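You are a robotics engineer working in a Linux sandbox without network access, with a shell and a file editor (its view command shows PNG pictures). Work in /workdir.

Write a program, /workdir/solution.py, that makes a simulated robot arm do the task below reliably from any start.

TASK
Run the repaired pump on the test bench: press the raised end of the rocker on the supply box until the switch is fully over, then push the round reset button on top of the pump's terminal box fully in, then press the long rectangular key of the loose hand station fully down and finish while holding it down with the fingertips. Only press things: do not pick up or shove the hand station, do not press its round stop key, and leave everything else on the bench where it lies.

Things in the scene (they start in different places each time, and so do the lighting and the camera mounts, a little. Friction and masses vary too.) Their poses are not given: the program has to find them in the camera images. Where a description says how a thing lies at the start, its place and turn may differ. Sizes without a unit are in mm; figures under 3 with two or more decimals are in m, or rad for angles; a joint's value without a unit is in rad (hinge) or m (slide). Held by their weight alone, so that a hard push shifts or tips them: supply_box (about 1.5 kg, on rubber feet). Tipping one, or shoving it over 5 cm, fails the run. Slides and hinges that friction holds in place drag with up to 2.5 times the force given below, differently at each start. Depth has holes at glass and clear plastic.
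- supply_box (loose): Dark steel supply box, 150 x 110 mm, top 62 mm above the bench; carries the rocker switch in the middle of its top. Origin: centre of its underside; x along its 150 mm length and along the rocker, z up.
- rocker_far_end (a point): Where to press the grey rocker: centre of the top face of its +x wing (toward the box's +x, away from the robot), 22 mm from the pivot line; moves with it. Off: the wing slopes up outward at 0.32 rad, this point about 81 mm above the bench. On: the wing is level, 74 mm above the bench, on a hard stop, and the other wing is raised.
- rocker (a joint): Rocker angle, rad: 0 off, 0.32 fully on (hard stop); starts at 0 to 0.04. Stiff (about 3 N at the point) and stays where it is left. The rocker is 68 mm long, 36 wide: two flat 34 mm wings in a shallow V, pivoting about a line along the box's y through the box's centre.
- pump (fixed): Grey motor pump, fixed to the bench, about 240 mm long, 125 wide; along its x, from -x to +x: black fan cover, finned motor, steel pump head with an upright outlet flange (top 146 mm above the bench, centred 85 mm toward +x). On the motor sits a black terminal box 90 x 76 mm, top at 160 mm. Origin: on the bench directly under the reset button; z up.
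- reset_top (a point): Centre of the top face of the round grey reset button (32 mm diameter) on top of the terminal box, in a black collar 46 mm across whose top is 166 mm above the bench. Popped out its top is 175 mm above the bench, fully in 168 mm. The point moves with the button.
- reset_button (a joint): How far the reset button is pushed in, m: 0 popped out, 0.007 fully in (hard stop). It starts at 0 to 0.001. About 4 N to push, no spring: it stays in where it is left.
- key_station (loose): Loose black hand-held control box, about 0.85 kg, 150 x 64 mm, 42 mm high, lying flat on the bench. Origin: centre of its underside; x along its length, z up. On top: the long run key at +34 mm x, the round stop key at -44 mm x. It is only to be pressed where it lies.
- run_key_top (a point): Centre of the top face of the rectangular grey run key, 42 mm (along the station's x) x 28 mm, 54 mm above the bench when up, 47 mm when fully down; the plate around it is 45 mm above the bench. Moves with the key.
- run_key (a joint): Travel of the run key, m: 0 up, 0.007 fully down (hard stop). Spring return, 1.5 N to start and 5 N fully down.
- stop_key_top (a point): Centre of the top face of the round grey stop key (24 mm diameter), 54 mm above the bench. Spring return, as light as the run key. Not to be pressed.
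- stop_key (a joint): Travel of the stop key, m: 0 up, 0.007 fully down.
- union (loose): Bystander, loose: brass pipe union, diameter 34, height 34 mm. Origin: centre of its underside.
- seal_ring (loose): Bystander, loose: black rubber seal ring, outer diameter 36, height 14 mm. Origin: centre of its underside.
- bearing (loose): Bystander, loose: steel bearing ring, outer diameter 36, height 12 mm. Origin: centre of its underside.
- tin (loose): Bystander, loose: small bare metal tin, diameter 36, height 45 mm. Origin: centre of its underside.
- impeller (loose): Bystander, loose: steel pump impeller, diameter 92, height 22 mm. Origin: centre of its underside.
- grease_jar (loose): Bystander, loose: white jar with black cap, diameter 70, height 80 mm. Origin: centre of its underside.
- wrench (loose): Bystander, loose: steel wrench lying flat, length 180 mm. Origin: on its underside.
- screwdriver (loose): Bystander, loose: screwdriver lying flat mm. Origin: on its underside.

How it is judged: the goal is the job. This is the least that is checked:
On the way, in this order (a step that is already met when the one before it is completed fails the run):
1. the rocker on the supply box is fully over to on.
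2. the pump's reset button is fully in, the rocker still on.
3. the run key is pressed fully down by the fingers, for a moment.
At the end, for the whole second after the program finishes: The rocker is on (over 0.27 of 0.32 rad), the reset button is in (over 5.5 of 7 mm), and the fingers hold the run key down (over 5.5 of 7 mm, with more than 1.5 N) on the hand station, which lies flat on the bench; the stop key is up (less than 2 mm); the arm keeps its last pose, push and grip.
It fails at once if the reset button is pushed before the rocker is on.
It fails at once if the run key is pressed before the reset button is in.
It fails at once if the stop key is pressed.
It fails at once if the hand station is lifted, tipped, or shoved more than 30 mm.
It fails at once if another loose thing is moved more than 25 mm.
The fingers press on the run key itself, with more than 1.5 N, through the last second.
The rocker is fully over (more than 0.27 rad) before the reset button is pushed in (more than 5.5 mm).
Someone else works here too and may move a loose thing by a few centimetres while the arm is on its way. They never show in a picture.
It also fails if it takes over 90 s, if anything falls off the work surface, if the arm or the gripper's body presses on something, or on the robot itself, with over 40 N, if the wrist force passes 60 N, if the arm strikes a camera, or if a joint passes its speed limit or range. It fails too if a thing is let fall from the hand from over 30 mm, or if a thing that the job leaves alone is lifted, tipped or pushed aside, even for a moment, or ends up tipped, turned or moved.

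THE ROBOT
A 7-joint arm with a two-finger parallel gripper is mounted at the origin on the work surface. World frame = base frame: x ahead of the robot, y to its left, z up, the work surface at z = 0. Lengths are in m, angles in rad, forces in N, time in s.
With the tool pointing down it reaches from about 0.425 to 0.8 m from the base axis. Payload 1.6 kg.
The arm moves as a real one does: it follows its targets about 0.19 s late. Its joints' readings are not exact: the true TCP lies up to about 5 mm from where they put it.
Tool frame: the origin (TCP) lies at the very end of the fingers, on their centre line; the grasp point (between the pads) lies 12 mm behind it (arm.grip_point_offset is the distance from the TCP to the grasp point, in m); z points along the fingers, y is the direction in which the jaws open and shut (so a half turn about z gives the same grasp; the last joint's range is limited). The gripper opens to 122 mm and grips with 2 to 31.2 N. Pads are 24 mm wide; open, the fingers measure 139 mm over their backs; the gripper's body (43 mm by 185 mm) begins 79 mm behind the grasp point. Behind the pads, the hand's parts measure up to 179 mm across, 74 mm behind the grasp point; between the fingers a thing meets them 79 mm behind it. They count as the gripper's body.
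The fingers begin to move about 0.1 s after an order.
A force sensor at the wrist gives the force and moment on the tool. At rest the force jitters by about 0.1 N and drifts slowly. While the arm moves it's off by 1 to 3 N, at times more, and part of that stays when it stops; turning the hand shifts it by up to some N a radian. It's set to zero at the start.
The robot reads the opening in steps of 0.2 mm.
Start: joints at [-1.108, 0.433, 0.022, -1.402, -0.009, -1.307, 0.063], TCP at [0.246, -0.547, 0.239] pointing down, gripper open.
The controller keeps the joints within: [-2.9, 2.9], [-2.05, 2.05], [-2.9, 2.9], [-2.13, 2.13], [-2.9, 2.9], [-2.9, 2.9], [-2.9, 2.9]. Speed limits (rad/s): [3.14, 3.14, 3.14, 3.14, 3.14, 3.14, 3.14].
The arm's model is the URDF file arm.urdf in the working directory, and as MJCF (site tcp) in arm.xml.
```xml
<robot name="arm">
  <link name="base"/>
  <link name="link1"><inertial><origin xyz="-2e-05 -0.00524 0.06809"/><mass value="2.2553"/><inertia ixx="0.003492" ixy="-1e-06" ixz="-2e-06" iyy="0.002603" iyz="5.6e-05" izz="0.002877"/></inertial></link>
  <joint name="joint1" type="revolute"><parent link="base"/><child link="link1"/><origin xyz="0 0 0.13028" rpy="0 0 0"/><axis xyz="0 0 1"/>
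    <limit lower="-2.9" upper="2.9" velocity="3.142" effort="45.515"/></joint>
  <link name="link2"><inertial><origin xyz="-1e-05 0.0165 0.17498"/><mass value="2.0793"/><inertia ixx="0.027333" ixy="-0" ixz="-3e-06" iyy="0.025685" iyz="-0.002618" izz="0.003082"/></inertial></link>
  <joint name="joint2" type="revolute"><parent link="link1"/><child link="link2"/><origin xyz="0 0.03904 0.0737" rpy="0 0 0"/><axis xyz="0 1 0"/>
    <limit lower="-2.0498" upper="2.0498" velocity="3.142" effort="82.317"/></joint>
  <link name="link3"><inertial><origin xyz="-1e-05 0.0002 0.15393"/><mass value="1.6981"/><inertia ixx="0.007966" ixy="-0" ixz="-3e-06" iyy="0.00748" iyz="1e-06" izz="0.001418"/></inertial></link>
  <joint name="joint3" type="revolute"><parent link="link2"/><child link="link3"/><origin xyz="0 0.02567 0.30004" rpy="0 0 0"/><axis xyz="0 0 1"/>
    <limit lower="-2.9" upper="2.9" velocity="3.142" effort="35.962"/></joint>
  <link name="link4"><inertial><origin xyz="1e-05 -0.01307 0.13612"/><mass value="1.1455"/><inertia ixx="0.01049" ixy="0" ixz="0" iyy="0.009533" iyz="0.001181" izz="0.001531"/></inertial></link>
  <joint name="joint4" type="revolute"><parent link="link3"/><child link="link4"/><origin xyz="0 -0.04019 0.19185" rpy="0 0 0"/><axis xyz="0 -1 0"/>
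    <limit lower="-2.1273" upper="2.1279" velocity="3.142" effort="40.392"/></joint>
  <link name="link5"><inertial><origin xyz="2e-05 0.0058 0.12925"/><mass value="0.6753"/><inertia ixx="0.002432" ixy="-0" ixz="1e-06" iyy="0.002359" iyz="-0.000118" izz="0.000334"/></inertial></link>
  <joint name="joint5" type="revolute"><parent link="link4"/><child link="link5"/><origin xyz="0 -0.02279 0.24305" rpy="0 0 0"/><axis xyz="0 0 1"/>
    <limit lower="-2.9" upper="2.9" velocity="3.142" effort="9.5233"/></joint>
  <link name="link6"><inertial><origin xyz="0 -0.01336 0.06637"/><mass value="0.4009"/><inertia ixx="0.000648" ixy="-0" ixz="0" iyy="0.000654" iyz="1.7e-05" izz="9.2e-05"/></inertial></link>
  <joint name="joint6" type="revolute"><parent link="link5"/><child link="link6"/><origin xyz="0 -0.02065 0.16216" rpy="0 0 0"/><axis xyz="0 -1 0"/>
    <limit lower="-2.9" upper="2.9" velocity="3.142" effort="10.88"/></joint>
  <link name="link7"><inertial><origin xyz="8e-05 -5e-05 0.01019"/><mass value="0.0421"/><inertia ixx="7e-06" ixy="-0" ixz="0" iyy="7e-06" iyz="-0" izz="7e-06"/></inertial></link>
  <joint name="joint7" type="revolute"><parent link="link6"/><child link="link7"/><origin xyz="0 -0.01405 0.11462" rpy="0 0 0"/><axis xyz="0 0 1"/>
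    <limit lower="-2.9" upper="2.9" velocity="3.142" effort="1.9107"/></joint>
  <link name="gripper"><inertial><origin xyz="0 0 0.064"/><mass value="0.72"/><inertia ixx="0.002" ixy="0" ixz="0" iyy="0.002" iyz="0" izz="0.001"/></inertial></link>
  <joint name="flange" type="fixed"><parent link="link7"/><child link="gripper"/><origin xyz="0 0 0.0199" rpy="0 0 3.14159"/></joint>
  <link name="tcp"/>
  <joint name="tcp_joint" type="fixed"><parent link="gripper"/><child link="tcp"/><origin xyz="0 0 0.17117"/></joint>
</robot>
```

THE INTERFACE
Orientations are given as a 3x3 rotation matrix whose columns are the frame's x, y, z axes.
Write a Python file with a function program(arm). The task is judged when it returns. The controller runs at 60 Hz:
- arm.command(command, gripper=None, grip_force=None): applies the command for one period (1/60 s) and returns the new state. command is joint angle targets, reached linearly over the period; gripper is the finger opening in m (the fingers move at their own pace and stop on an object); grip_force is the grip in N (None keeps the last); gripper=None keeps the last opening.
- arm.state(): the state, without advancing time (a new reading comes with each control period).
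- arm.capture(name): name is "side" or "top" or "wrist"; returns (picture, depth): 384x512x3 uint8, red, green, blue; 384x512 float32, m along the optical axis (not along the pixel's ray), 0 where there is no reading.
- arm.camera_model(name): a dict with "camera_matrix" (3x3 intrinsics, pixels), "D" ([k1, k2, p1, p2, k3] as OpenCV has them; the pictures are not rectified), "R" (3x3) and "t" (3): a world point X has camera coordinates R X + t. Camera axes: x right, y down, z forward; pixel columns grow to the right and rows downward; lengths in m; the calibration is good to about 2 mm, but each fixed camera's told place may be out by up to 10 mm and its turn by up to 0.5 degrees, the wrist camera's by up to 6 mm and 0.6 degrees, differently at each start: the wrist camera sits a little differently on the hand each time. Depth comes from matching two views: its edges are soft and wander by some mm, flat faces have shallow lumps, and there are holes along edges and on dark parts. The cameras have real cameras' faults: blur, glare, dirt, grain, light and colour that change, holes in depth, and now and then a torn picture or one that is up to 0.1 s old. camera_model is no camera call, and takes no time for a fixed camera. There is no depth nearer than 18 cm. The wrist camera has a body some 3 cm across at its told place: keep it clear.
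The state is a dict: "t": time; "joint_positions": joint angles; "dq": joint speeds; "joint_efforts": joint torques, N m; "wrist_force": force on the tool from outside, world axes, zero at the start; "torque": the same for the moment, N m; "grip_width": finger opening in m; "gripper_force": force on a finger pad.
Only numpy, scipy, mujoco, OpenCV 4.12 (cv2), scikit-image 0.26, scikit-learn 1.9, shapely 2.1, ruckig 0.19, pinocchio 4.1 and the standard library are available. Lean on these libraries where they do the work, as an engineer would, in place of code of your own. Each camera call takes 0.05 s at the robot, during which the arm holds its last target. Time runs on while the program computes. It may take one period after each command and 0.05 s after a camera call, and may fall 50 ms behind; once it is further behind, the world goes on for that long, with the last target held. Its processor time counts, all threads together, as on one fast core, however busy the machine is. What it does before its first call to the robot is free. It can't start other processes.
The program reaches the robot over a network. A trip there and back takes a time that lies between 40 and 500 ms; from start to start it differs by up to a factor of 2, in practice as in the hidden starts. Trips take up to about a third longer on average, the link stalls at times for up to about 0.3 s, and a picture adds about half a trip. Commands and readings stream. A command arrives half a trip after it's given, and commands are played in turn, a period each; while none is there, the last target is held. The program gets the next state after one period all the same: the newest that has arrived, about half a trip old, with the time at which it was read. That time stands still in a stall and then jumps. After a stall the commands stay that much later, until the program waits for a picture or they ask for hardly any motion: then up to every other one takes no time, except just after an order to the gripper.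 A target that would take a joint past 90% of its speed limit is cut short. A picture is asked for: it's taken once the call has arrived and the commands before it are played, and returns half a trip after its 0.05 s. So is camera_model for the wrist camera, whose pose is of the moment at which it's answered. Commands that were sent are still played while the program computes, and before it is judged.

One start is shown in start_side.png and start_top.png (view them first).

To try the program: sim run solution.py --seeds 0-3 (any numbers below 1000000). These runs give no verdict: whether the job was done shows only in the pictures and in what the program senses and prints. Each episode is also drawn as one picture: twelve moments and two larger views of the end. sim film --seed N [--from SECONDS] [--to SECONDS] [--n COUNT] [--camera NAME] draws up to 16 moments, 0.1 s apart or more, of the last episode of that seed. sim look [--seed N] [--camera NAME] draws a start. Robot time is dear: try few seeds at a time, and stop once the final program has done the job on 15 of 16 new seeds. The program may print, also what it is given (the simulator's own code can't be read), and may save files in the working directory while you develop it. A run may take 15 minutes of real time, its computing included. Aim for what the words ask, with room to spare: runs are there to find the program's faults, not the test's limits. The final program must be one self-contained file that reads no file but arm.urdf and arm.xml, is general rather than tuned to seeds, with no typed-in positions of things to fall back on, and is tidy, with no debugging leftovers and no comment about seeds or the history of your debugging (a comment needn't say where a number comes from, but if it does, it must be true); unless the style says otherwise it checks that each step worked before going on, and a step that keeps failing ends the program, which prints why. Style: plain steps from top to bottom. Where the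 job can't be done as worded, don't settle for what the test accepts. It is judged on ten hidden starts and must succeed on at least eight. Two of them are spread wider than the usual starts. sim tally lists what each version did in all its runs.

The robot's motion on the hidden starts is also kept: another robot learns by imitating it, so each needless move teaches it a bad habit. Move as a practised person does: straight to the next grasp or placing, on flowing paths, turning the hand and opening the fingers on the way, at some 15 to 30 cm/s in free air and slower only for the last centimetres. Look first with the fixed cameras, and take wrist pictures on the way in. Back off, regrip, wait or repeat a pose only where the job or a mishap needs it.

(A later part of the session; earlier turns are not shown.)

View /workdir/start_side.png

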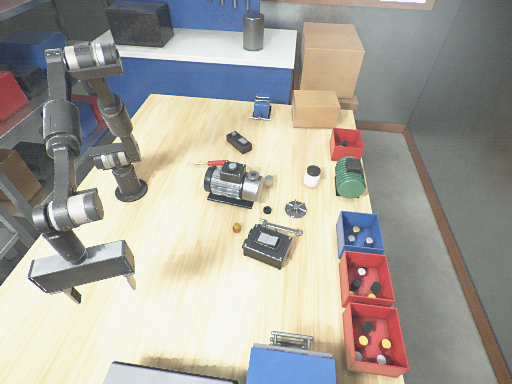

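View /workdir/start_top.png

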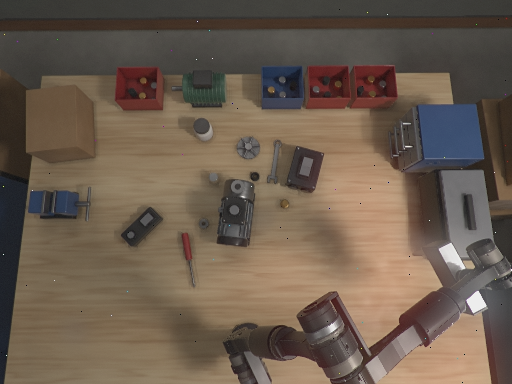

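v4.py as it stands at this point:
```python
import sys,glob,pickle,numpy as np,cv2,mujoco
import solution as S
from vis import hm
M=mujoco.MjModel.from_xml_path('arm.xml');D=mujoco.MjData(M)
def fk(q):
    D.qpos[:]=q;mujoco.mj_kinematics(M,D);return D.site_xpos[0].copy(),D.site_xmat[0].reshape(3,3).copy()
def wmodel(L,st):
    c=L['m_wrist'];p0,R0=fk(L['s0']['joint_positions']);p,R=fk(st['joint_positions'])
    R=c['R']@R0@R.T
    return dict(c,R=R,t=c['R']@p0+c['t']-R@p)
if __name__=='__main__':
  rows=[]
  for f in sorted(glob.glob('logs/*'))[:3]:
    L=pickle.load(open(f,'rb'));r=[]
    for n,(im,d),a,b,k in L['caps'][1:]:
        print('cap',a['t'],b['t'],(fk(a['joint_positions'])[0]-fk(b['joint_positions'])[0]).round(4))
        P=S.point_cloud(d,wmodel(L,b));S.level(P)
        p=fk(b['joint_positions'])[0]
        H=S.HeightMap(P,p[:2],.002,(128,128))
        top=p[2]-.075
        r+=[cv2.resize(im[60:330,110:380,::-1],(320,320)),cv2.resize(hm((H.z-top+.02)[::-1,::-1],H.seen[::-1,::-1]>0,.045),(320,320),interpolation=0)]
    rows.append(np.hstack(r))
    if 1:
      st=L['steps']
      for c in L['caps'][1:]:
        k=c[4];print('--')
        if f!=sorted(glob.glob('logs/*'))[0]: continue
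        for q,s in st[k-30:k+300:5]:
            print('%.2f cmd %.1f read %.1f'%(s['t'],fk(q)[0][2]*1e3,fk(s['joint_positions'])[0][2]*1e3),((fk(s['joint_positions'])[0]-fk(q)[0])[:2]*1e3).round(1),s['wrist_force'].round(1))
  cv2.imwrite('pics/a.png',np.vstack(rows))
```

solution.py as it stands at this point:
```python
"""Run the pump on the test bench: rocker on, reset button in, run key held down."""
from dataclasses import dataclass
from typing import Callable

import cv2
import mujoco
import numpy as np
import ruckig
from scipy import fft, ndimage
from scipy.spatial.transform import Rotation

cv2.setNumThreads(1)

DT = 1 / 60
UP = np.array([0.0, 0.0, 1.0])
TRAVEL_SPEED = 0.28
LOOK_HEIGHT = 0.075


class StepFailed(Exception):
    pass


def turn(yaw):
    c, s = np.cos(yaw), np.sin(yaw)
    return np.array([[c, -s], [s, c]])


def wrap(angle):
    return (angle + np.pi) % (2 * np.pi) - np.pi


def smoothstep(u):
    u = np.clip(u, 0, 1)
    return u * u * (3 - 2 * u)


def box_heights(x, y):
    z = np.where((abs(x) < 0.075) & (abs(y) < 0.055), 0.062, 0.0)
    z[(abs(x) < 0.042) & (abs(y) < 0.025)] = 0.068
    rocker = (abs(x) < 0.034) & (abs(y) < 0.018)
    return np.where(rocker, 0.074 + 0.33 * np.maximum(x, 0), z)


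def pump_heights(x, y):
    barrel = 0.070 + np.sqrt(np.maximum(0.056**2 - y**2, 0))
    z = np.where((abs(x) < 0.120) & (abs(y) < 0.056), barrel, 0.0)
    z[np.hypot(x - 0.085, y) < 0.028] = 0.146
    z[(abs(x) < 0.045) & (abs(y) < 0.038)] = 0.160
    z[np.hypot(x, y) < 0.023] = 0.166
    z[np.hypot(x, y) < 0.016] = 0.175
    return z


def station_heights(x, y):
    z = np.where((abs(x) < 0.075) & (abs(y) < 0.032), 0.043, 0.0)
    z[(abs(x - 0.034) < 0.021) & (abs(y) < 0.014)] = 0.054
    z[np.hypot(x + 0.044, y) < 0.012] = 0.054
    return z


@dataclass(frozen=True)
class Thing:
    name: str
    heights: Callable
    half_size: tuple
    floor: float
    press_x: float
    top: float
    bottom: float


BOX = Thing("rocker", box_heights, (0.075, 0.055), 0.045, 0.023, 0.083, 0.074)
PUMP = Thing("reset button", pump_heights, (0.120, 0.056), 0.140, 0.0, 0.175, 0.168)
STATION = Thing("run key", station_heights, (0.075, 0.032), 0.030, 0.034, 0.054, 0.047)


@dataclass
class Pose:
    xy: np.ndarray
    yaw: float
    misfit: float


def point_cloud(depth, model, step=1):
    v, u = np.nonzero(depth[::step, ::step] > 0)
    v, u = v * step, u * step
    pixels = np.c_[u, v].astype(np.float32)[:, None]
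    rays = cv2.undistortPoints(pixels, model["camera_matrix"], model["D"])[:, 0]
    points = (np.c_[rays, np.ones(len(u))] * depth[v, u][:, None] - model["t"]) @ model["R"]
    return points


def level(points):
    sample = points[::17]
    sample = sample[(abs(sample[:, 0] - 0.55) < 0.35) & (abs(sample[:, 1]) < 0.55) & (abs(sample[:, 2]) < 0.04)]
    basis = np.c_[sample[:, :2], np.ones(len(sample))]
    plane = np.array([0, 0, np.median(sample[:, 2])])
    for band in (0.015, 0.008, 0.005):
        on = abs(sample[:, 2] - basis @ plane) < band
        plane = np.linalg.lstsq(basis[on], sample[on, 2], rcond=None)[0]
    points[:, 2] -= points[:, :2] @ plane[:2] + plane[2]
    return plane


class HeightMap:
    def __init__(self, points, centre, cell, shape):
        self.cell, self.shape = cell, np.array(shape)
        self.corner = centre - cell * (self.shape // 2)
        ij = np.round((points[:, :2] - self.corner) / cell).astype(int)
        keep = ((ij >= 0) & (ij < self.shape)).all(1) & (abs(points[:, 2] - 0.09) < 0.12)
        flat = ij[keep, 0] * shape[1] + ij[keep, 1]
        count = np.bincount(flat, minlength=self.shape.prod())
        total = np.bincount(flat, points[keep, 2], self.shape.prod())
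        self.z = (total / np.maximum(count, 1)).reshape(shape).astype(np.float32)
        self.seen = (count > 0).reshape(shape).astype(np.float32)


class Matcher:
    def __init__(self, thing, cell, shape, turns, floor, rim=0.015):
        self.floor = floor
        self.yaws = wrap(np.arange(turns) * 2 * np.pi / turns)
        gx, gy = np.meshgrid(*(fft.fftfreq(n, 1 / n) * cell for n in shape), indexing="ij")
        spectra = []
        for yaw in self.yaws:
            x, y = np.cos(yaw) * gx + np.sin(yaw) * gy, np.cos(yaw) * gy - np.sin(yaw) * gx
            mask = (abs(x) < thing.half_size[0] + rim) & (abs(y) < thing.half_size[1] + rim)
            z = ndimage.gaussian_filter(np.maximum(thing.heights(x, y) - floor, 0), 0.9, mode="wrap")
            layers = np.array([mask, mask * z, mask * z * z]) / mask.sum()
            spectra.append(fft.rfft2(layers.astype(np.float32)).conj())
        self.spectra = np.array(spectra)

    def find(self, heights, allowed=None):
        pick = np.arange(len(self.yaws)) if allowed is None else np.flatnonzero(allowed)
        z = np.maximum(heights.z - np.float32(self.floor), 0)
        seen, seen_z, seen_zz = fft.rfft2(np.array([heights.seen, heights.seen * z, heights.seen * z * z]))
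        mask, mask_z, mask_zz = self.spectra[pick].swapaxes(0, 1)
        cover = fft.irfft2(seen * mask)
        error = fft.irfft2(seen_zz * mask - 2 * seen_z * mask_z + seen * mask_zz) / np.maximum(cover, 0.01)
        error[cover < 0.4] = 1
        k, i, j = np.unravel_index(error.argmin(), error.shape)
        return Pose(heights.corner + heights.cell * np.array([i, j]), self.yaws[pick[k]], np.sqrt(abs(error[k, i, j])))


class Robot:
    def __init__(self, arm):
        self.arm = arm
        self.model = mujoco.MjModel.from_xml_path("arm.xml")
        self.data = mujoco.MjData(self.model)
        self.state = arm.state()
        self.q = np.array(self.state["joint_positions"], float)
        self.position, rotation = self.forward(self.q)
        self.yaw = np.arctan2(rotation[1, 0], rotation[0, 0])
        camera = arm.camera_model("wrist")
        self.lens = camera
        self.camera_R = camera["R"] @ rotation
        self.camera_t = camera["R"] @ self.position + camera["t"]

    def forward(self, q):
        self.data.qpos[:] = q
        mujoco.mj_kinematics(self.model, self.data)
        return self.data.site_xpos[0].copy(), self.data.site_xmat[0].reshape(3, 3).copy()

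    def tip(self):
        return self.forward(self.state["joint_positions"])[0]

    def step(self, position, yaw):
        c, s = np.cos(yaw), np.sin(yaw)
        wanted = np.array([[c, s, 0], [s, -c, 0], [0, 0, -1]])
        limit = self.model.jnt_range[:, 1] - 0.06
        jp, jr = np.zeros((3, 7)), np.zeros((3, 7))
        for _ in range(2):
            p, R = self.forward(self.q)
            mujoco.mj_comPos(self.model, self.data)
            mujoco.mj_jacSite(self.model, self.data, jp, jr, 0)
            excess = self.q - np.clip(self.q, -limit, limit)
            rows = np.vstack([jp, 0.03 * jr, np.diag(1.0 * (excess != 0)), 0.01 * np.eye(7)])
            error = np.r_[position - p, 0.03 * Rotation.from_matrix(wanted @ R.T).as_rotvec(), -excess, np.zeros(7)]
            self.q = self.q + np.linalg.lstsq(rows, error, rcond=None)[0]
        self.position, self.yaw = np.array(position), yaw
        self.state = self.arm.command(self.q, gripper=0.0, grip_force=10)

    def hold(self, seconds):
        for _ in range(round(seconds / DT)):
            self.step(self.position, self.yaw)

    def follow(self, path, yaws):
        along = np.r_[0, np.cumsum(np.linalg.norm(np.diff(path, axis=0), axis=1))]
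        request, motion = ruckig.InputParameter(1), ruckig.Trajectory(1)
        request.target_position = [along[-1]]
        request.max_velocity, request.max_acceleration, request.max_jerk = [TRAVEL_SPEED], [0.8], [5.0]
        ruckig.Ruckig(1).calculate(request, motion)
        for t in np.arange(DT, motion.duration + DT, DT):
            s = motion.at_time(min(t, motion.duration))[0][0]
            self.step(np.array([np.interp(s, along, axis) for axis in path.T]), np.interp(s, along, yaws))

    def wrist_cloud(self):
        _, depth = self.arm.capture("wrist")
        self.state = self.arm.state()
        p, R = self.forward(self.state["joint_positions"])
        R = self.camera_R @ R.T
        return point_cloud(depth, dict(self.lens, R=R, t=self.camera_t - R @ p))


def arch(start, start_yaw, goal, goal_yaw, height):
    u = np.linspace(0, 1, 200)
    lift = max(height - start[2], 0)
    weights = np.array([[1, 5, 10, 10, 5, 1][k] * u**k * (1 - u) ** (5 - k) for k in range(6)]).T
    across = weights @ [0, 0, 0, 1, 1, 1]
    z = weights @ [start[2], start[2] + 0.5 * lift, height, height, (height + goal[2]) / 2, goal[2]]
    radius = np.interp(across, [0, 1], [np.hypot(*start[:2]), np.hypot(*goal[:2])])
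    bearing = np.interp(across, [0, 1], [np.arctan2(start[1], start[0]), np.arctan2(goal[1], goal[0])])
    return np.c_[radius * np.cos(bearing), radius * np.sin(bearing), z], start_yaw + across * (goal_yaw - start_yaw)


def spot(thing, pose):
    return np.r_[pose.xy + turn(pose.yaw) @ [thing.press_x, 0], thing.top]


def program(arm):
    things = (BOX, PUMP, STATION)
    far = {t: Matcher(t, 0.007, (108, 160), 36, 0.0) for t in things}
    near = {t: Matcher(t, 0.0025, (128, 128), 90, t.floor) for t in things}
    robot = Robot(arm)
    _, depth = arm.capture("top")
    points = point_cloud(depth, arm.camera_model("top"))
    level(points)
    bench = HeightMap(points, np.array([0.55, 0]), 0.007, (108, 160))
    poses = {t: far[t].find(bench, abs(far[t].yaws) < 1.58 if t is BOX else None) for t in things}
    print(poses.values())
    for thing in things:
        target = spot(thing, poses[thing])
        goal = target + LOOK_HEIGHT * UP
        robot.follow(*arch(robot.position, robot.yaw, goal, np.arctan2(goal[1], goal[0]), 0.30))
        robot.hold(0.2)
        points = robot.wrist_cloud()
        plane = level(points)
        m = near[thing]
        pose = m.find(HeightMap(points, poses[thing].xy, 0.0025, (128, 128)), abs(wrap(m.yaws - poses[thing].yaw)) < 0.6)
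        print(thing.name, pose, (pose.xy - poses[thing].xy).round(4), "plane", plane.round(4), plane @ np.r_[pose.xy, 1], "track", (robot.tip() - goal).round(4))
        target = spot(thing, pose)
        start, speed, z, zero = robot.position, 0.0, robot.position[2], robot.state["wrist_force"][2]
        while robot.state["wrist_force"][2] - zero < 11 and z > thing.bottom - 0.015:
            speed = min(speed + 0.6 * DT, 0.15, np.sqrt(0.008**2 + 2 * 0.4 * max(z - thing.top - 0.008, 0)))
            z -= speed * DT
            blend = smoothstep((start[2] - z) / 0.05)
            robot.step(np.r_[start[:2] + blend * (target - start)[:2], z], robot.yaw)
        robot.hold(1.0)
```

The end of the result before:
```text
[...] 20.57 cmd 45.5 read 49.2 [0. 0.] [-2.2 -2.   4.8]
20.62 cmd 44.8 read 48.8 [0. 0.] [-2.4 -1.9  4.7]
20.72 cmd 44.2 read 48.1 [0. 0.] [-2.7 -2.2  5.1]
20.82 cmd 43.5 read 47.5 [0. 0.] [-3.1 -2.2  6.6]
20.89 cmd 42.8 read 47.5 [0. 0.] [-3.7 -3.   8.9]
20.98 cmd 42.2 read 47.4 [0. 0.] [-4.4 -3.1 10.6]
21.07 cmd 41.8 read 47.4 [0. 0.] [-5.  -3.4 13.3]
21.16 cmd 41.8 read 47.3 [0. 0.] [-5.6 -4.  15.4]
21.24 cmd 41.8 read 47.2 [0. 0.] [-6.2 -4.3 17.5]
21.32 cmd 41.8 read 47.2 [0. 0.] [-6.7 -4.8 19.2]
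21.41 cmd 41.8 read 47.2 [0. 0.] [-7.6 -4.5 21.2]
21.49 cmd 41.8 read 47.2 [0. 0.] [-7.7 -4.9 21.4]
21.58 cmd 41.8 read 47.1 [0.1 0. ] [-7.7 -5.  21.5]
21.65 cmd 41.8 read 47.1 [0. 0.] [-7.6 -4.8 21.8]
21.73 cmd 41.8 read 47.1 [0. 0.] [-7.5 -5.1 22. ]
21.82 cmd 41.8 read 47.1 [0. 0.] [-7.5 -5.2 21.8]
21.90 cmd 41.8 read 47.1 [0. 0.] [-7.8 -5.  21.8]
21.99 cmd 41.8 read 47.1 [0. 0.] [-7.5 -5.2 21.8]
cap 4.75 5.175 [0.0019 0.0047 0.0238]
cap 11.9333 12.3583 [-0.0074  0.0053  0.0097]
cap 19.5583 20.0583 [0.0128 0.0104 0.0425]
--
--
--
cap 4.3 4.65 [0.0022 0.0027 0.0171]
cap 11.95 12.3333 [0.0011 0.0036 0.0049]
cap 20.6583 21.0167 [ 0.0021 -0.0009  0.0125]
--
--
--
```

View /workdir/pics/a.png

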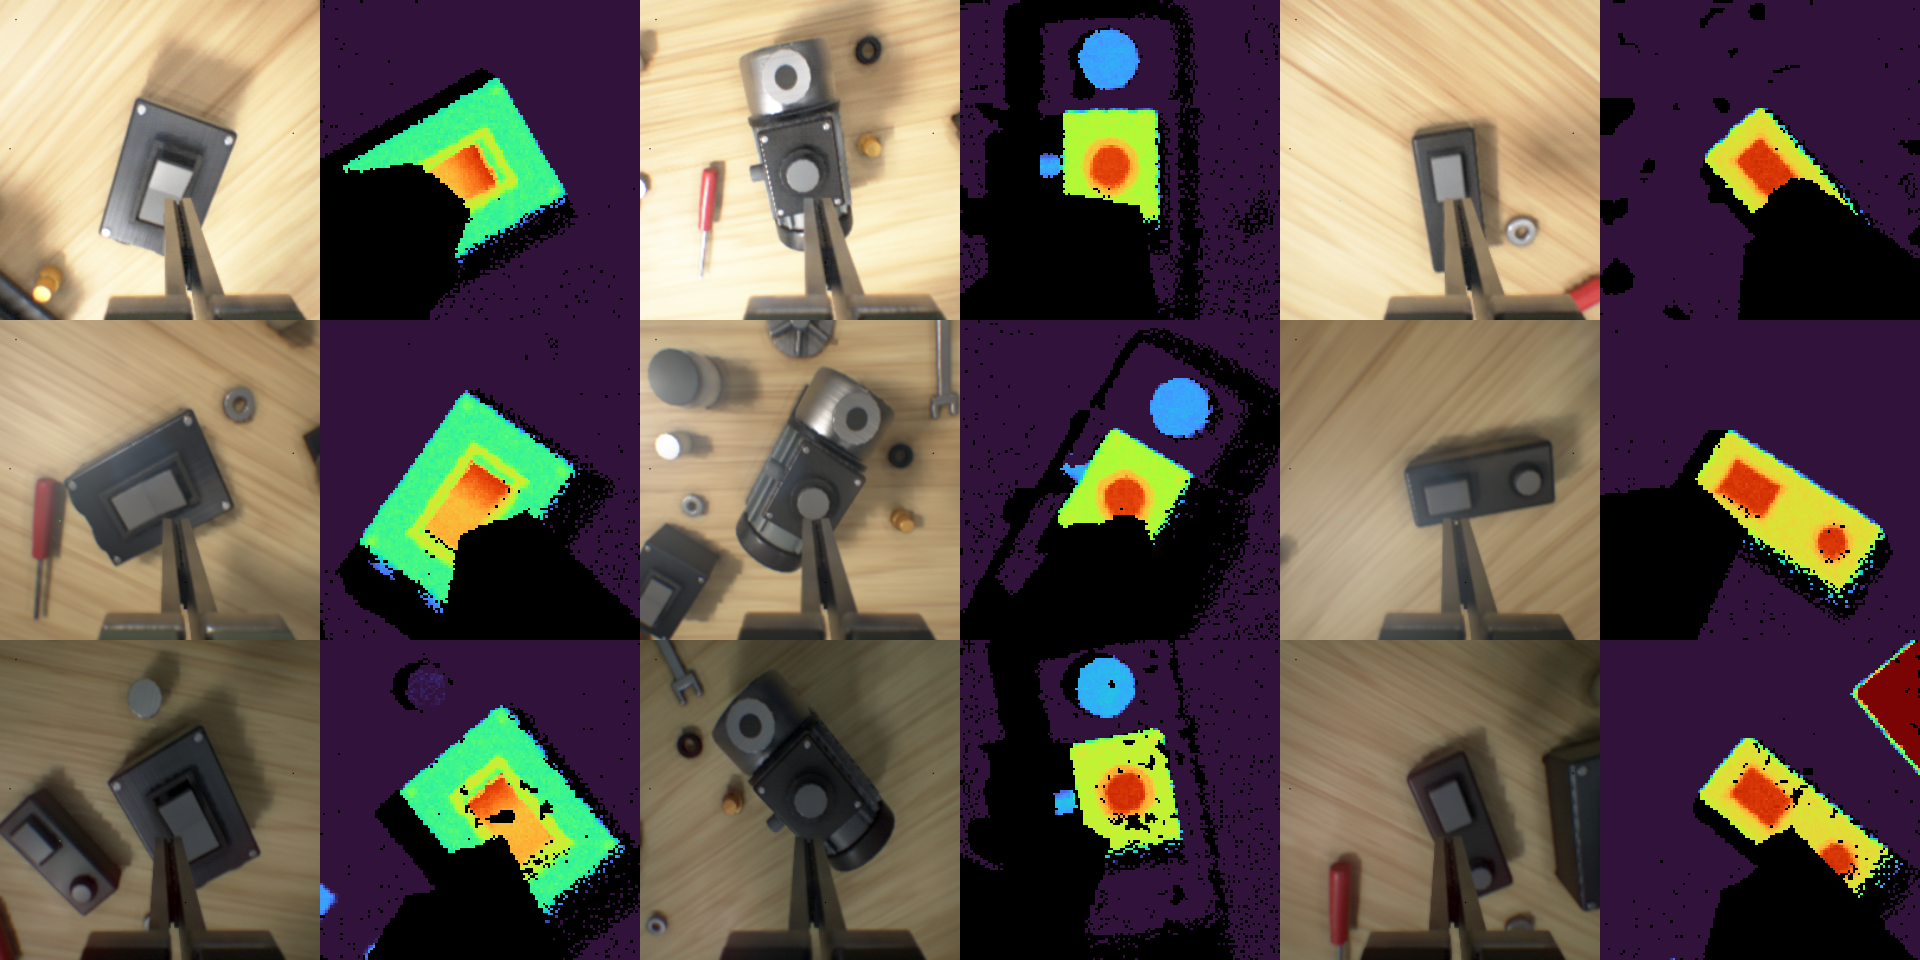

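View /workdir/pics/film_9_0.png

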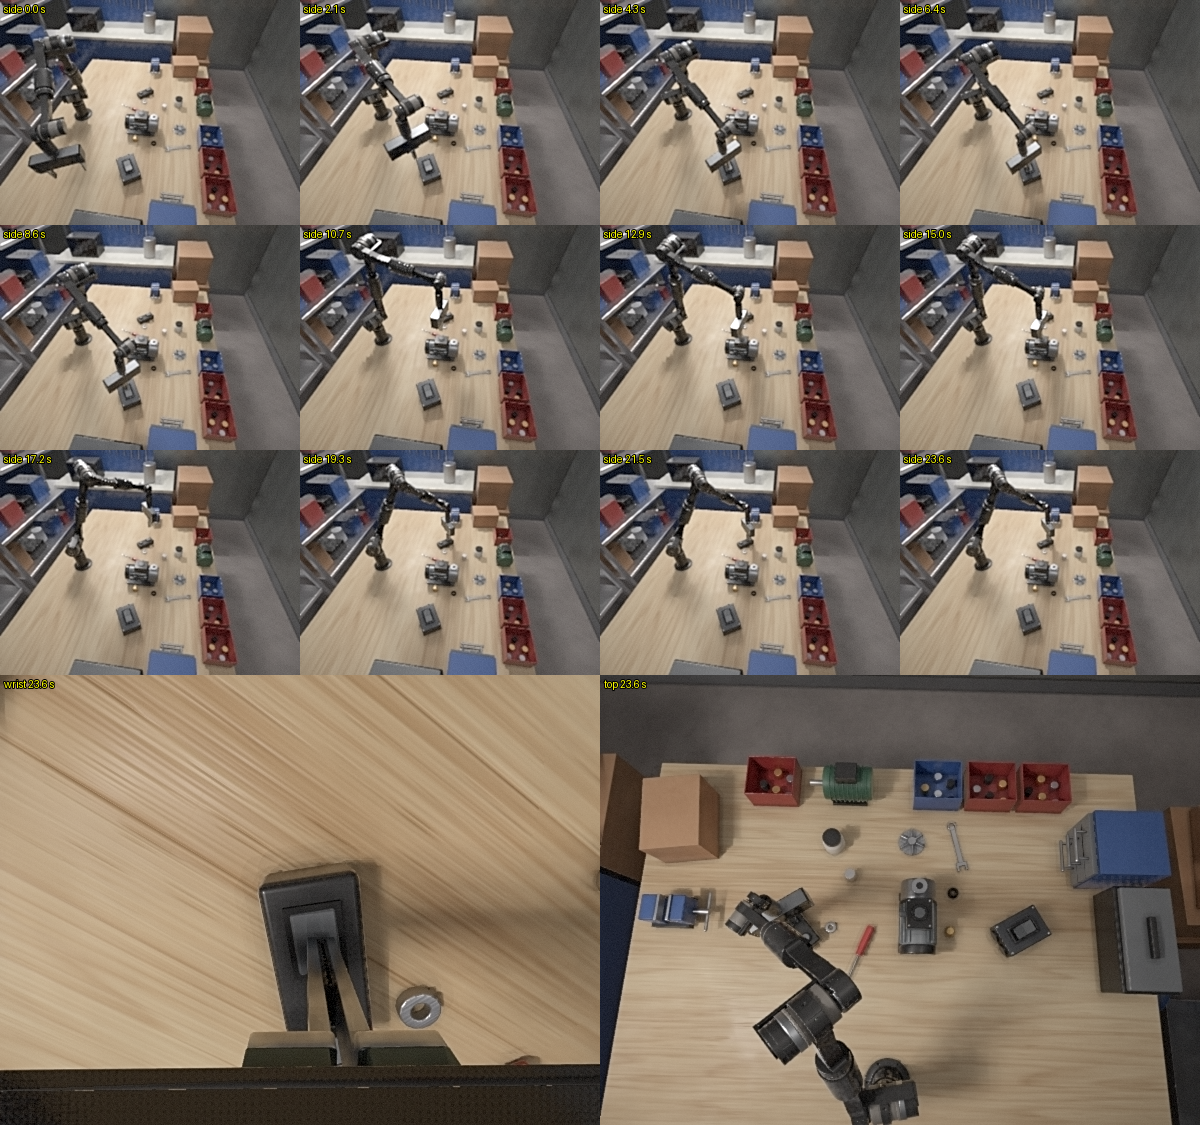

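```bash
cd /workdir; cat > solution.py <<'E'
"""Run the pump on the test bench: rocker on, reset button in, run key held down.

The three things are found by fitting their known shapes to depth pictures, first from a
fixed camera and again from the wrist just above each. The shut fingertips then press
straight down until the wrist force shows that the control gave way and met its hard stop.
"""
from dataclasses import dataclass
from typing import Callable

import cv2
import mujoco
import numpy as np
import ruckig
from scipy import fft, ndimage
from scipy.spatial.transform import Rotation

DT = 1 / 60
UP = np.array([0.0, 0.0, 1.0])
TRIES = 3

TRAVEL_SPEED = 0.28
DESCENT_SPEED = 0.18
PRESS_SPEED = 0.02
LOOK_HEIGHT = 0.085        # fingertips above a control for the wrist picture
SLOW_HEIGHT = 0.008        # fingertips above a control when the press begins
HEIGHT_TOLERANCE = 0.009   # how far from its expected height a hard stop may be felt
ARM_STIFFNESS = 3000.0     # N/m, roughly, at the fingertips

WORK_CENTRE = np.array([0.55, 0.0])
WORK_HALF_SIZE = np.array([0.30, 0.55])
BENCH_GRID = (0.007, (108, 192))   # cell size and number of cells
CLOSE_GRID = (0.0025, (144, 144))
CLOSE_SEARCH = 0.09                # how far a thing may be from where it was last seen
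MAX_MISFIT = 0.35

# Outline of the hand in the tool's x and y, with its height above the fingertips.
HAND = np.array([[x, y, 0.086] for x in (-0.022, 0.022) for y in np.linspace(-0.093, 0.093, 7)]
                + [[0.09, y, 0.135] for y in (-0.026, 0.004)])


class StepFailed(Exception):
    pass


def wrap(angle):
    return (angle + np.pi) % (2 * np.pi) - np.pi


def bearing(point):
    return np.arctan2(point[1], point[0])


def tool_down(yaw):
    c, s = np.cos(yaw), np.sin(yaw)
    return np.array([[c, s, 0], [s, -c, 0], [0, 0, -1]])


# ---------------------------------------------------------------- the things

def box_heights(x, y):
    z = np.where((abs(x) < 0.075) & (abs(y) < 0.055), 0.062, 0.0)
    z[(abs(x) < 0.044) & (abs(y) < 0.026)] = 0.066
    rocker = (abs(x) < 0.034) & (abs(y) < 0.018)
    return np.where(rocker, 0.074 + 0.33 * np.maximum(x, 0), z)


def pump_heights(x, y):
    barrel = 0.070 + np.sqrt(np.maximum(0.056**2 - y**2, 0))
    z = np.where((abs(x) < 0.120) & (abs(y) < 0.056), barrel, 0.0)
    z[np.hypot(x - 0.085, y) < 0.025] = 0.146
    z[(abs(x) < 0.045) & (abs(y) < 0.038)] = 0.160
    z[np.hypot(x, y) < 0.023] = 0.166
    z[np.hypot(x, y) < 0.016] = 0.175
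    return z


def station_heights(x, y):
    z = np.where((abs(x) < 0.075) & (abs(y) < 0.032), 0.044, 0.0)
    z[(abs(x - 0.034) < 0.021) & (abs(y) < 0.014)] = 0.054
    z[np.hypot(x + 0.044, y) < 0.012] = 0.054
    return z


@dataclass(frozen=True)
class Control:
    """Something to press, and the thing that carries it, in that thing's own frame."""
    name: str
    heights: Callable   # the thing's height at (x, y)
    half_size: tuple
    floor: float        # close up, only what stands above this height is fitted
    press_x: float      # where to press, along the thing's x
    top: float          # height of that spot before the press
    bottom: float       # and at the hard stop
    force: float        # a push that only the hard stop can resist


ROCKER = Control("rocker", box_heights, (0.075, 0.055), 0.052, 0.023, 0.082, 0.074, 11.0)
RESET = Control("reset button", pump_heights, (0.120, 0.056), 0.140, 0.0, 0.175, 0.168, 13.0)
RUN_KEY = Control("run key", station_heights, (0.075, 0.032), 0.035, 0.034, 0.054, 0.047, 8.0)
CONTROLS = (ROCKER, RESET, RUN_KEY)


@dataclass
class Sighting:
    centre: np.ndarray
    yaw: float
    misfit: float       # 0 is a perfect fit, 1 is no better than bare bench

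    def spot(self, control):
        along = np.array([np.cos(self.yaw), np.sin(self.yaw)])
        return np.r_[self.centre + control.press_x * along, control.top]


# ---------------------------------------------------------------- seeing

def bench_points(depth, camera):
    """World points of a depth picture, levelled on the bench; none if it shows no bench."""
    v, u = np.nonzero(depth > 0)
    if len(u) < 5000:
        return np.empty((0, 3))
    pixels = np.c_[u, v].astype(np.float32)[:, None]
    rays = cv2.undistortPoints(pixels, camera["camera_matrix"], camera["D"])[:, 0]
    points = (np.c_[rays, np.ones(len(u))] * depth[v, u][:, None] - camera["t"]) @ camera["R"]
    sample = points[::17]
    sample = sample[(abs(sample[:, :2] - WORK_CENTRE) < WORK_HALF_SIZE).all(1) & (abs(sample[:, 2]) < 0.04)]
    if len(sample) < 100:
        return np.empty((0, 3))
    basis = np.c_[sample[:, :2], np.ones(len(sample))]
    plane = np.array([0, 0, np.median(sample[:, 2])])
    for band in (0.015, 0.008, 0.005):
        on_bench = abs(sample[:, 2] - basis @ plane) < band
        plane = np.linalg.lstsq(basis[on_bench], sample[on_bench, 2], rcond=None)[0]
    points[:, 2] -= points[:, :2] @ plane[:2] + plane[2]
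    return points


class HeightMap:
    """Mean height of the points in each cell of a grid, the arm's own points left out."""

    def __init__(self, points, centre, grid):
        self.cell, self.shape = grid[0], np.array(grid[1])
        self.corner = centre - self.cell * (self.shape // 2)
        ij = self.index(points[:, :2])
        keep = ((ij >= 0) & (ij < self.shape)).all(1) & (points[:, 2] > -0.03) & (points[:, 2] < 0.21)
        flat = np.ravel_multi_index(ij[keep].T, self.shape)
        count = np.bincount(flat, minlength=self.shape.prod())
        total = np.bincount(flat, points[keep, 2], self.shape.prod())
        self.z = (total / np.maximum(count, 1)).reshape(self.shape).astype(np.float32)
        self.seen = (count > 0).reshape(self.shape).astype(np.float32)

    def index(self, xy):
        return np.round((xy - self.corner) / self.cell).astype(int)

    def height_at(self, xy):
        """Median height within 7 mm of a place, or None where there is no reading."""
        i, j = self.index(xy)
        reach = round(0.007 / self.cell)
        patch = np.s_[i - reach:i + reach + 1, j - reach:j + reach + 1]
        heights = self.z[patch][self.seen[patch] > 0]
        return np.median(heights) if len(heights) else None


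class ShapeFinder:
    """Least-squares search over place and turn for one shape in a height map, by FFT."""

    def __init__(self, control, grid, turns, floor):
        cell, shape = grid
        self.floor = np.float32(floor)
        self.yaws = wrap(np.arange(turns) * 2 * np.pi / turns)
        gx, gy = np.meshgrid(*(fft.fftfreq(n, 1 / n) * cell for n in shape), indexing="ij")
        spectra = []
        for yaw in self.yaws:
            x, y = np.cos(yaw) * gx + np.sin(yaw) * gy, np.cos(yaw) * gy - np.sin(yaw) * gx
            mask = (abs(x) < control.half_size[0] + 0.015) & (abs(y) < control.half_size[1] + 0.015)
            z = mask * ndimage.gaussian_filter(np.maximum(control.heights(x, y) - floor, 0), 0.8, mode="wrap")
            layers = np.array([mask, z, z * z]) / np.sum(z * z)
            spectra.append(fft.rfft2(layers.astype(np.float32)).conj())
        self.spectra = np.array(spectra)

    def find(self, heights, centre, half_size, yaw=0.0, yaw_range=np.pi):
        turns = np.flatnonzero(abs(wrap(self.yaws - yaw)) <= yaw_range)
        z = np.maximum(heights.z - self.floor, 0)
        seen, seen_z, seen_zz = fft.rfft2(np.array([heights.seen, heights.seen * z, heights.seen * z * z]))
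        mask, model_z, model_zz = self.spectra[turns].swapaxes(0, 1)
        low = np.maximum(heights.index(centre - half_size), 0)
        high = heights.index(centre + half_size)
        window = np.s_[:, low[0]:high[0], low[1]:high[1]]
        visible = fft.irfft2(seen * model_zz)[window]
        error = 1 + fft.irfft2(seen_zz * mask - 2 * seen_z * model_z)[window] / np.maximum(visible, 0.01)
        error[visible < 0.3] = 1
        k, i, j = np.unravel_index(error.argmin(), error.shape)
        place = heights.corner + heights.cell * (low + [i, j])
        return Sighting(place, self.yaws[turns[k]], float(np.sqrt(abs(error[k, i, j]))))


def survey(arm, finders):
    """Find all three things with the fixed cameras; also returns the bench's height map."""
    sightings, bench = {}, None
    for camera in ("top", "side") * TRIES:
        points = bench_points(arm.capture(camera)[1], arm.camera_model(camera))
        heights = HeightMap(points, WORK_CENTRE, BENCH_GRID)
        for control in CONTROLS:
            if control not in sightings:
                # The rocker's raised end, too small to make out from here, is the far one.
                yaw_range = np.pi / 2 if control is ROCKER else np.pi
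                sighting = finders[control].find(heights, WORK_CENTRE, WORK_HALF_SIZE, 0.0, yaw_range)
                if sighting.misfit < MAX_MISFIT:
                    sightings[control] = sighting
                    bench = bench or heights
        if len(sightings) == len(CONTROLS):
            return sightings, bench
    missing = ", ".join(control.name for control in CONTROLS if control not in sightings)
    raise StepFailed(f"the fixed cameras did not find: {missing}")


# ---------------------------------------------------------------- planning

def curve(start, goal, across, heights):
    """Bezier curve in (x, y, z, yaw) that swings about the robot's base.

    `across` (0 at the start, 1 at the goal) and `heights` are its control points.
    """
    u = np.linspace(0, 1, 120)[:, None, None]
    points = np.c_[across, heights][None]
    while points.shape[1] > 1:
        points = (1 - u) * points[:, :-1] + u * points[:, 1:]
    share, z = points[:, 0].T
    first, last = (np.array([np.hypot(p[0], p[1]), bearing(p), p[3]]) for p in (start, goal))
    radius, angle, yaw = (first + share[:, None] * (last - first)).T
    return np.c_[radius * np.cos(angle), radius * np.sin(angle), z, yaw]


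class Planner:
    """Chooses hand turns and paths that keep clear of everything on the bench."""

    def __init__(self, bench):
        self.bench = bench
        self.ceiling = ndimage.maximum_filter(ndimage.median_filter(bench.z, 3), 9)

    def clearance(self, poses, parts):
        """Least height of the given parts of the hand above what is near them."""
        poses = np.atleast_2d(poses)
        c, s = np.cos(poses[:, 3:]), np.sin(poses[:, 3:])
        x, y, z = parts.T
        places = np.stack([poses[:, :1] + c * x + s * y, poses[:, 1:2] + s * x - c * y], -1)
        ij = np.clip(self.bench.index(places), 0, self.bench.shape - 1)
        return np.min(poses[:, 2:3] + z - self.ceiling[ij[..., 0], ij[..., 1]], initial=1.0)

    def hand_yaw(self, spot):
        """The least turn of the hand that leaves room for it while pressing at the spot."""
        yaws = bearing(spot) + np.radians([0, 20, -20, 40, -40, 60, -60, 80, -80])
        return max(yaws, key=lambda yaw: min(self.clearance(np.r_[spot, yaw], HAND), 0.025))

    def transfer(self, start, goal):
        """The lowest clear arch that leaves upward and arrives downward."""
        def arch(height):
            return curve(start, goal, [0, 0, 0, 1, 1, 1],
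                         [start[2], (start[2] + height) / 2, height, height, (height + goal[2]) / 2, goal[2]])

        def room(path):
            away = path[np.linalg.norm(path[:, :2] - start[:2], axis=1) > 0.03]
            return min(self.clearance(away, np.vstack([HAND, np.zeros(3)])), 0.035)

        lowest = max(start[2], goal[2] + 0.04)
        return max((arch(lowest + extra) for extra in np.arange(0, 0.2, 0.02)), key=room)


# ---------------------------------------------------------------- moving

class Robot:
    """Drives the fingertips by poses (x, y, z, yaw), fingers shut and pointing down."""

    def __init__(self, arm, model):
        self.arm, self.model, self.data = arm, model, mujoco.MjData(model)
        self.camera = arm.camera_model("wrist")
        self.state = arm.state()
        self.q = np.array(self.state["joint_positions"], float)
        position, rotation = self.forward(self.q)
        self.pose = np.r_[position, bearing(rotation[:, 0])]
        self.mount_R = self.camera["R"] @ rotation
        self.mount_t = self.camera["R"] @ position + self.camera["t"]

    def forward(self, q):
        self.data.qpos[:] = q
        mujoco.mj_kinematics(self.model, self.data)
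        return self.data.site_xpos[0].copy(), self.data.site_xmat[0].reshape(3, 3).copy()

    def height(self):
        return self.forward(self.state["joint_positions"])[0][2]

    def push(self):
        return self.state["wrist_force"][2]

    def step(self, pose):
        """One control period toward a pose. Out of reach, the hand tilts rather than misses."""
        limit = self.model.jnt_range[:, 1] - 0.06
        linear, angular = np.zeros((3, 7)), np.zeros((3, 7))
        for _ in range(2):
            position, rotation = self.forward(self.q)
            mujoco.mj_comPos(self.model, self.data)
            mujoco.mj_jacSite(self.model, self.data, linear, angular, 0)
            twist = Rotation.from_matrix(tool_down(pose[3]) @ rotation.T).as_rotvec()
            excess = self.q - np.clip(self.q, -limit, limit)
            rows = np.vstack([linear, 0.03 * angular, np.diag(excess != 0), 0.02 * np.eye(7)])
            error = np.r_[pose[:3] - position, 0.03 * twist, -excess, np.zeros(7)]
            self.q = self.q + np.linalg.lstsq(rows, error, rcond=None)[0]
        self.pose = np.array(pose)
        self.state = self.arm.command(self.q, gripper=0.0, grip_force=10.0)

    def hold(self, seconds):
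        for _ in range(round(seconds / DT)):
            self.step(self.pose)

    def follow(self, path, speed, end_speed=0.0):
        steps = np.linalg.norm(np.diff(path, axis=0) * [1, 1, 1, 0.1], axis=1)
        along = np.r_[0, np.cumsum(steps)]
        request, motion = ruckig.InputParameter(1), ruckig.Trajectory(1)
        request.target_position, request.target_velocity = [along[-1]], [end_speed]
        request.max_velocity, request.max_acceleration, request.max_jerk = [speed], [0.8], [5.0]
        ruckig.Ruckig(1).calculate(request, motion)
        for t in np.arange(DT, motion.duration + DT, DT):
            distance = motion.at_time(min(t, motion.duration))[0][0]
            self.step([np.interp(distance, along, axis) for axis in path.T])

    def wrist_points(self):
        depth = self.arm.capture("wrist")[1]
        self.state = self.arm.state()
        position, rotation = self.forward(self.state["joint_positions"])
        R = self.mount_R @ rotation.T
        return bench_points(depth, dict(self.camera, R=R, t=self.mount_t - R @ position))


# ---------------------------------------------------------------- the steps

def look(robot, finder, control, last, yaw_range):
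    """Find the thing again from the wrist. Returns the sighting and whether the control is up."""
    robot.hold(0.2)   # the arm trails its targets
    for _ in range(TRIES):
        heights = HeightMap(robot.wrist_points(), last.centre, CLOSE_GRID)
        sighting = finder.find(heights, last.centre, CLOSE_SEARCH, last.yaw, yaw_range)
        if sighting.misfit < MAX_MISFIT:
            height = heights.height_at(sighting.spot(control)[:2])
            return sighting, height is None or height > (control.top + control.bottom) / 2
    return None, True


def push_to_stop(robot, control, zero):
    """Push down until the fingertips stand still against the control's hard stop.

    Below the expected stop the target leads the measured height by only a few millimetres,
    which bounds the force however late the readings are. Returns the (time, height, force)
    readings, or None if no stop was met.
    """
    lead = (control.force + 2) / ARM_STIFFNESS
    readings = []
    for _ in range(round(6 / DT)):
        now, height, force = robot.state["t"], robot.height(), robot.push() - zero
        readings.append((now, height, force))
        earlier = [z for t, z, _ in readings if t < now - 0.12]
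        still = bool(earlier) and earlier[-1] - height < 0.0003
        if still and force > control.force:
            return np.array(readings)
        if height < control.bottom - HEIGHT_TOLERANCE:
            break
        if still and 2 < force < control.force:
            lead += 0.003 * DT
        deepest = min(height - lead, control.bottom - 0.001 if force < control.force else np.inf)
        robot.step(robot.pose - [0, 0, np.clip(robot.pose[2] - deepest, 0, PRESS_SPEED * DT), 0])
    return None


def press(robot, control, spot, yaw, was_up):
    """Come down on the spot and press. Returns what went wrong, or None."""
    zero = robot.push()
    start, goal = robot.pose, np.r_[spot + SLOW_HEIGHT * UP, yaw]
    heights = np.interp([0, 0.3, 0.5, 0.75, 1], [0, 1], [start[2], goal[2]])
    robot.follow(curve(start, goal, [0, 0.6, 1, 1, 1], heights), DESCENT_SPEED, PRESS_SPEED)
    readings = push_to_stop(robot, control, zero)
    if readings is None:
        return "no hard stop was felt"
    _, height, force = readings.T
    if abs(height[-1] - control.bottom) > HEIGHT_TOLERANCE:
        return f"the fingers stopped at {height[-1] * 1000:.0f} mm, not at {control.bottom * 1000:.0f} mm"
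    stroke = force[(height > height[-1] + 0.002) & (height < height[-1] + 0.005)]
    if was_up and len(stroke) and np.median(stroke) < 1.5:
        return "the fingers met something that did not give way"
    return None


def operate(robot, planner, finder, control, sighting):
    """Go to a control, look at it, and press it home, leaving the fingertips on it."""
    spot = sighting.spot(control)
    yaw = planner.hand_yaw(spot)
    robot.follow(planner.transfer(robot.pose, np.r_[spot + LOOK_HEIGHT * UP, yaw]), TRAVEL_SPEED)
    yaw_range = np.pi
    for attempt in range(TRIES):
        if attempt:
            higher = np.r_[robot.pose[:2], control.top + LOOK_HEIGHT + 0.03 * attempt, yaw]
            robot.follow(np.linspace(robot.pose, higher), DESCENT_SPEED)
        close, is_up = look(robot, finder, control, sighting, yaw_range)
        if close is None:
            problem = "the wrist camera did not find it"
        else:
            # A rocker that is on looks like one that is off and turned round: keep to this end.
            sighting, yaw_range = close, np.pi / 3
            problem = press(robot, control, sighting.spot(control), yaw, is_up)
        if problem is None:
            print(f"{control.name}: pressed to its stop")
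            return
        print(f"{control.name}: {problem}")
    robot.follow(np.linspace(robot.pose, robot.pose + [0, 0, 0.04, 0]), DESCENT_SPEED)
    raise StepFailed(f"{control.name}: {problem}, after {TRIES} tries")


def program(arm):
    cv2.setNumThreads(1)
    model = mujoco.MjModel.from_xml_path("arm.xml")
    bench_finders = {control: ShapeFinder(control, BENCH_GRID, 36, 0.0) for control in CONTROLS}
    close_finders = {control: ShapeFinder(control, CLOSE_GRID, 72, control.floor) for control in CONTROLS}
    try:
        sightings, bench = survey(arm, bench_finders)
        robot, planner = Robot(arm, model), Planner(bench)
        operate(robot, planner, close_finders[ROCKER], ROCKER, sightings[ROCKER])
        operate(robot, planner, close_finders[RESET], RESET, sightings[RESET])
        operate(robot, planner, close_finders[RUN_KEY], RUN_KEY, sightings[RUN_KEY])
        print("done: holding the run key down")
    except StepFailed as failure:
        print(f"stopped: {failure}")
E
cat > v5.py <<'E'
import sys,time
from v4 import *
cv2.setNumThreads(1)
far={c:S.ShapeFinder(c,S.BENCH_GRID,36,0) for c in S.CONTROLS}
near={c:S.ShapeFinder(c,S.CLOSE_GRID,72,c.floor) for c in S.CONTROLS}
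def fmt(s): return '(%4d %4d %4d m%.2f)'%(*(s.centre*1e3),np.degrees(s.yaw),s.misfit)
if len(sys.argv)<2:
 for f in sorted(glob.glob('data/p*')):
  o=pickle.load(open(f,'rb'))
  for cam in ['top','side']:
    t=time.time();H=S.HeightMap(S.bench_points(o[cam][0][1],o[cam][0][2]),S.WORK_CENTRE,S.BENCH_GRID)
    r=[far[c].find(H,S.WORK_CENTRE,S.WORK_HALF_SIZE) for c in S.CONTROLS];t=time.time()-t
    fl=far[S.RUN_KEY].find(H,S.WORK_CENTRE,S.WORK_HALF_SIZE,r[2].yaw+np.pi,1).misfit
    alt=[]
    for c,s in zip(S.CONTROLS,r):
        i,j=H.index(s.centre);k=H.seen.copy();H.seen[i-12:i+13,j-12:j+13]=0
        alt.append(round(far[c].find(H,S.WORK_CENTRE,S.WORK_HALF_SIZE).misfit,2));H.seen=k
    print(cam,*map(fmt,r),'flip %.2f'%fl,alt,'%.2fs'%t)
for f in sorted(glob.glob('logs/*'))[int(sys.argv[1]) if len(sys.argv)>1 else 0:]:
    L=pickle.load(open(f,'rb'));print(f)
    H=S.HeightMap(S.bench_points(L['caps'][0][1][1],L['m_top']),S.WORK_CENTRE,S.BENCH_GRID)
    W=[c for c in L['caps'] if c[0]=='wrist']
    for c,(n,(im,d),a,b,k) in zip(S.CONTROLS,W):
        s0=far[c].find(H,S.WORK_CENTRE,S.WORK_HALF_SIZE);t=time.time()
        Hc=S.HeightMap(S.bench_points(d,wmodel(L,b)),s0.centre,S.CLOSE_GRID)
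        s=near[c].find(Hc,s0.centre,S.CLOSE_SEARCH);t=time.time()-t
        fl=near[c].find(Hc,s0.centre,S.CLOSE_SEARCH,s.yaw+np.pi,1.5)
        print('  ',fmt(s0),fmt(s),'flip',fmt(fl),'h',Hc.height_at(s.spot(c)[:2]),'%.2fs'%t)
E
python v5.py
```

```text
top ( 543   83   40 m0.20) ( 459 -294    9 m0.14) ( 466  223   49 m0.19) flip 0.20 [0.59, 0.66, 0.75] 0.11s
side ( 550   76   40 m0.22) ( 459 -301    9 m0.11) ( 473  216   49 m0.24) flip 0.25 [0.48, 0.62, 0.57] 0.09s
top ( 466 -413  119 m0.19) ( 501  -84    0 m0.18) ( 466  300   40 m0.19) flip 0.21 [0.61, 0.66, 0.74] 0.15s
side ( 459 -406  -60 m0.17) ( 487  -77    0 m0.18) ( 452  300   40 m0.21) flip 0.23 [0.5, 0.66, 0.61] 0.09s
top ( 424  245  -39 m0.21) ( 613  -14  -29 m0.13) ( 410 -434   59 m0.21) flip 0.22 [0.6, 0.67, 0.68] 0.09s
side ( 424  238  140 m0.24) ( 613    0  -29 m0.17) ( 410 -420   59 m0.21) flip 0.22 [0.57, 0.6, 0.56] 0.10s
top ( 396  314    9 m0.20) ( 613 -343    0 m0.15) ( 557  -14   90 m0.15) flip 0.16 [0.6, 0.68, 0.73] 0.09s
side ( 396  329    9 m0.24) ( 613 -329   -9 m0.21) ( 564   -7  -90 m0.20) flip 0.20 [0.64, 0.64, 0.65] 0.10s
top ( 536  398  -49 m0.24) ( 655  -21   -9 m0.14) ( 515 -343  -60 m0.20) flip 0.22 [0.61, 0.66, 0.75] 0.08s
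side ( 536  392  -49 m0.23) ( 648  -14  -19 m0.18) ( 515 -343  -60 m0.15) flip 0.17 [0.62, 0.58, 0.55] 0.09s
top ( 403 -245   -9 m0.19) ( 606  238  -19 m0.17) ( 515  -14 -140 m0.16) flip 0.16 [0.62, 0.61, 0.77] 0.11s
side ( 403 -245   -9 m0.22) ( 592  238  -19 m0.22) ( 508  -14 -140 m0.20) flip 0.21 [0.56, 0.66, 0.56] 0.07s
logs/1799215861_2604.pkl
   ( 466 -413  -60 m0.20) ( 461 -408  -60 m0.15) flip ( 461 -408  119 m0.23) h 0.08070846 0.20s
   ( 501  -84    0 m0.17) ( 493  -81    0 m0.09) flip ( 493  -81 -180 m0.17) h 0.17417872 0.09s
   ( 466  300   40 m0.17) ( 456  295   40 m0.18) flip ( 456  295 -140 m0.41) h 0.054102708 0.06s
logs/1799215863_2607.pkl
   ( 417  238  -39 m0.21) ( 412  233  -35 m0.15) flip ( 412  233  145 m0.22) h 0.0811452 0.07s
   ( 613  -14  -29 m0.13) ( 598  -14  -29 m0.13) flip ( 598  -14  149 m0.19) h 0.17474948 0.12s
   ( 410 -434   59 m0.22) ( 400 -424   54 m0.22) flip ( 397 -426 -120 m0.40) h 0.054100636 0.08s
logs/1799215864_2605.pkl
   ( 550   90 -140 m0.18) ( 550   80   40 m0.15) flip ( 550   80 -140 m0.22) h 0.08081648 0.08s
   ( 459 -294    9 m0.15) ( 464 -296    9 m0.14) flip ( 464 -296 -170 m0.24) h 0.17510809 0.08s
   ( 466  223   49 m0.18) ( 468  221   49 m0.19) flip ( 466  219 -130 m0.38) h 0.054188408 0.08s
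```

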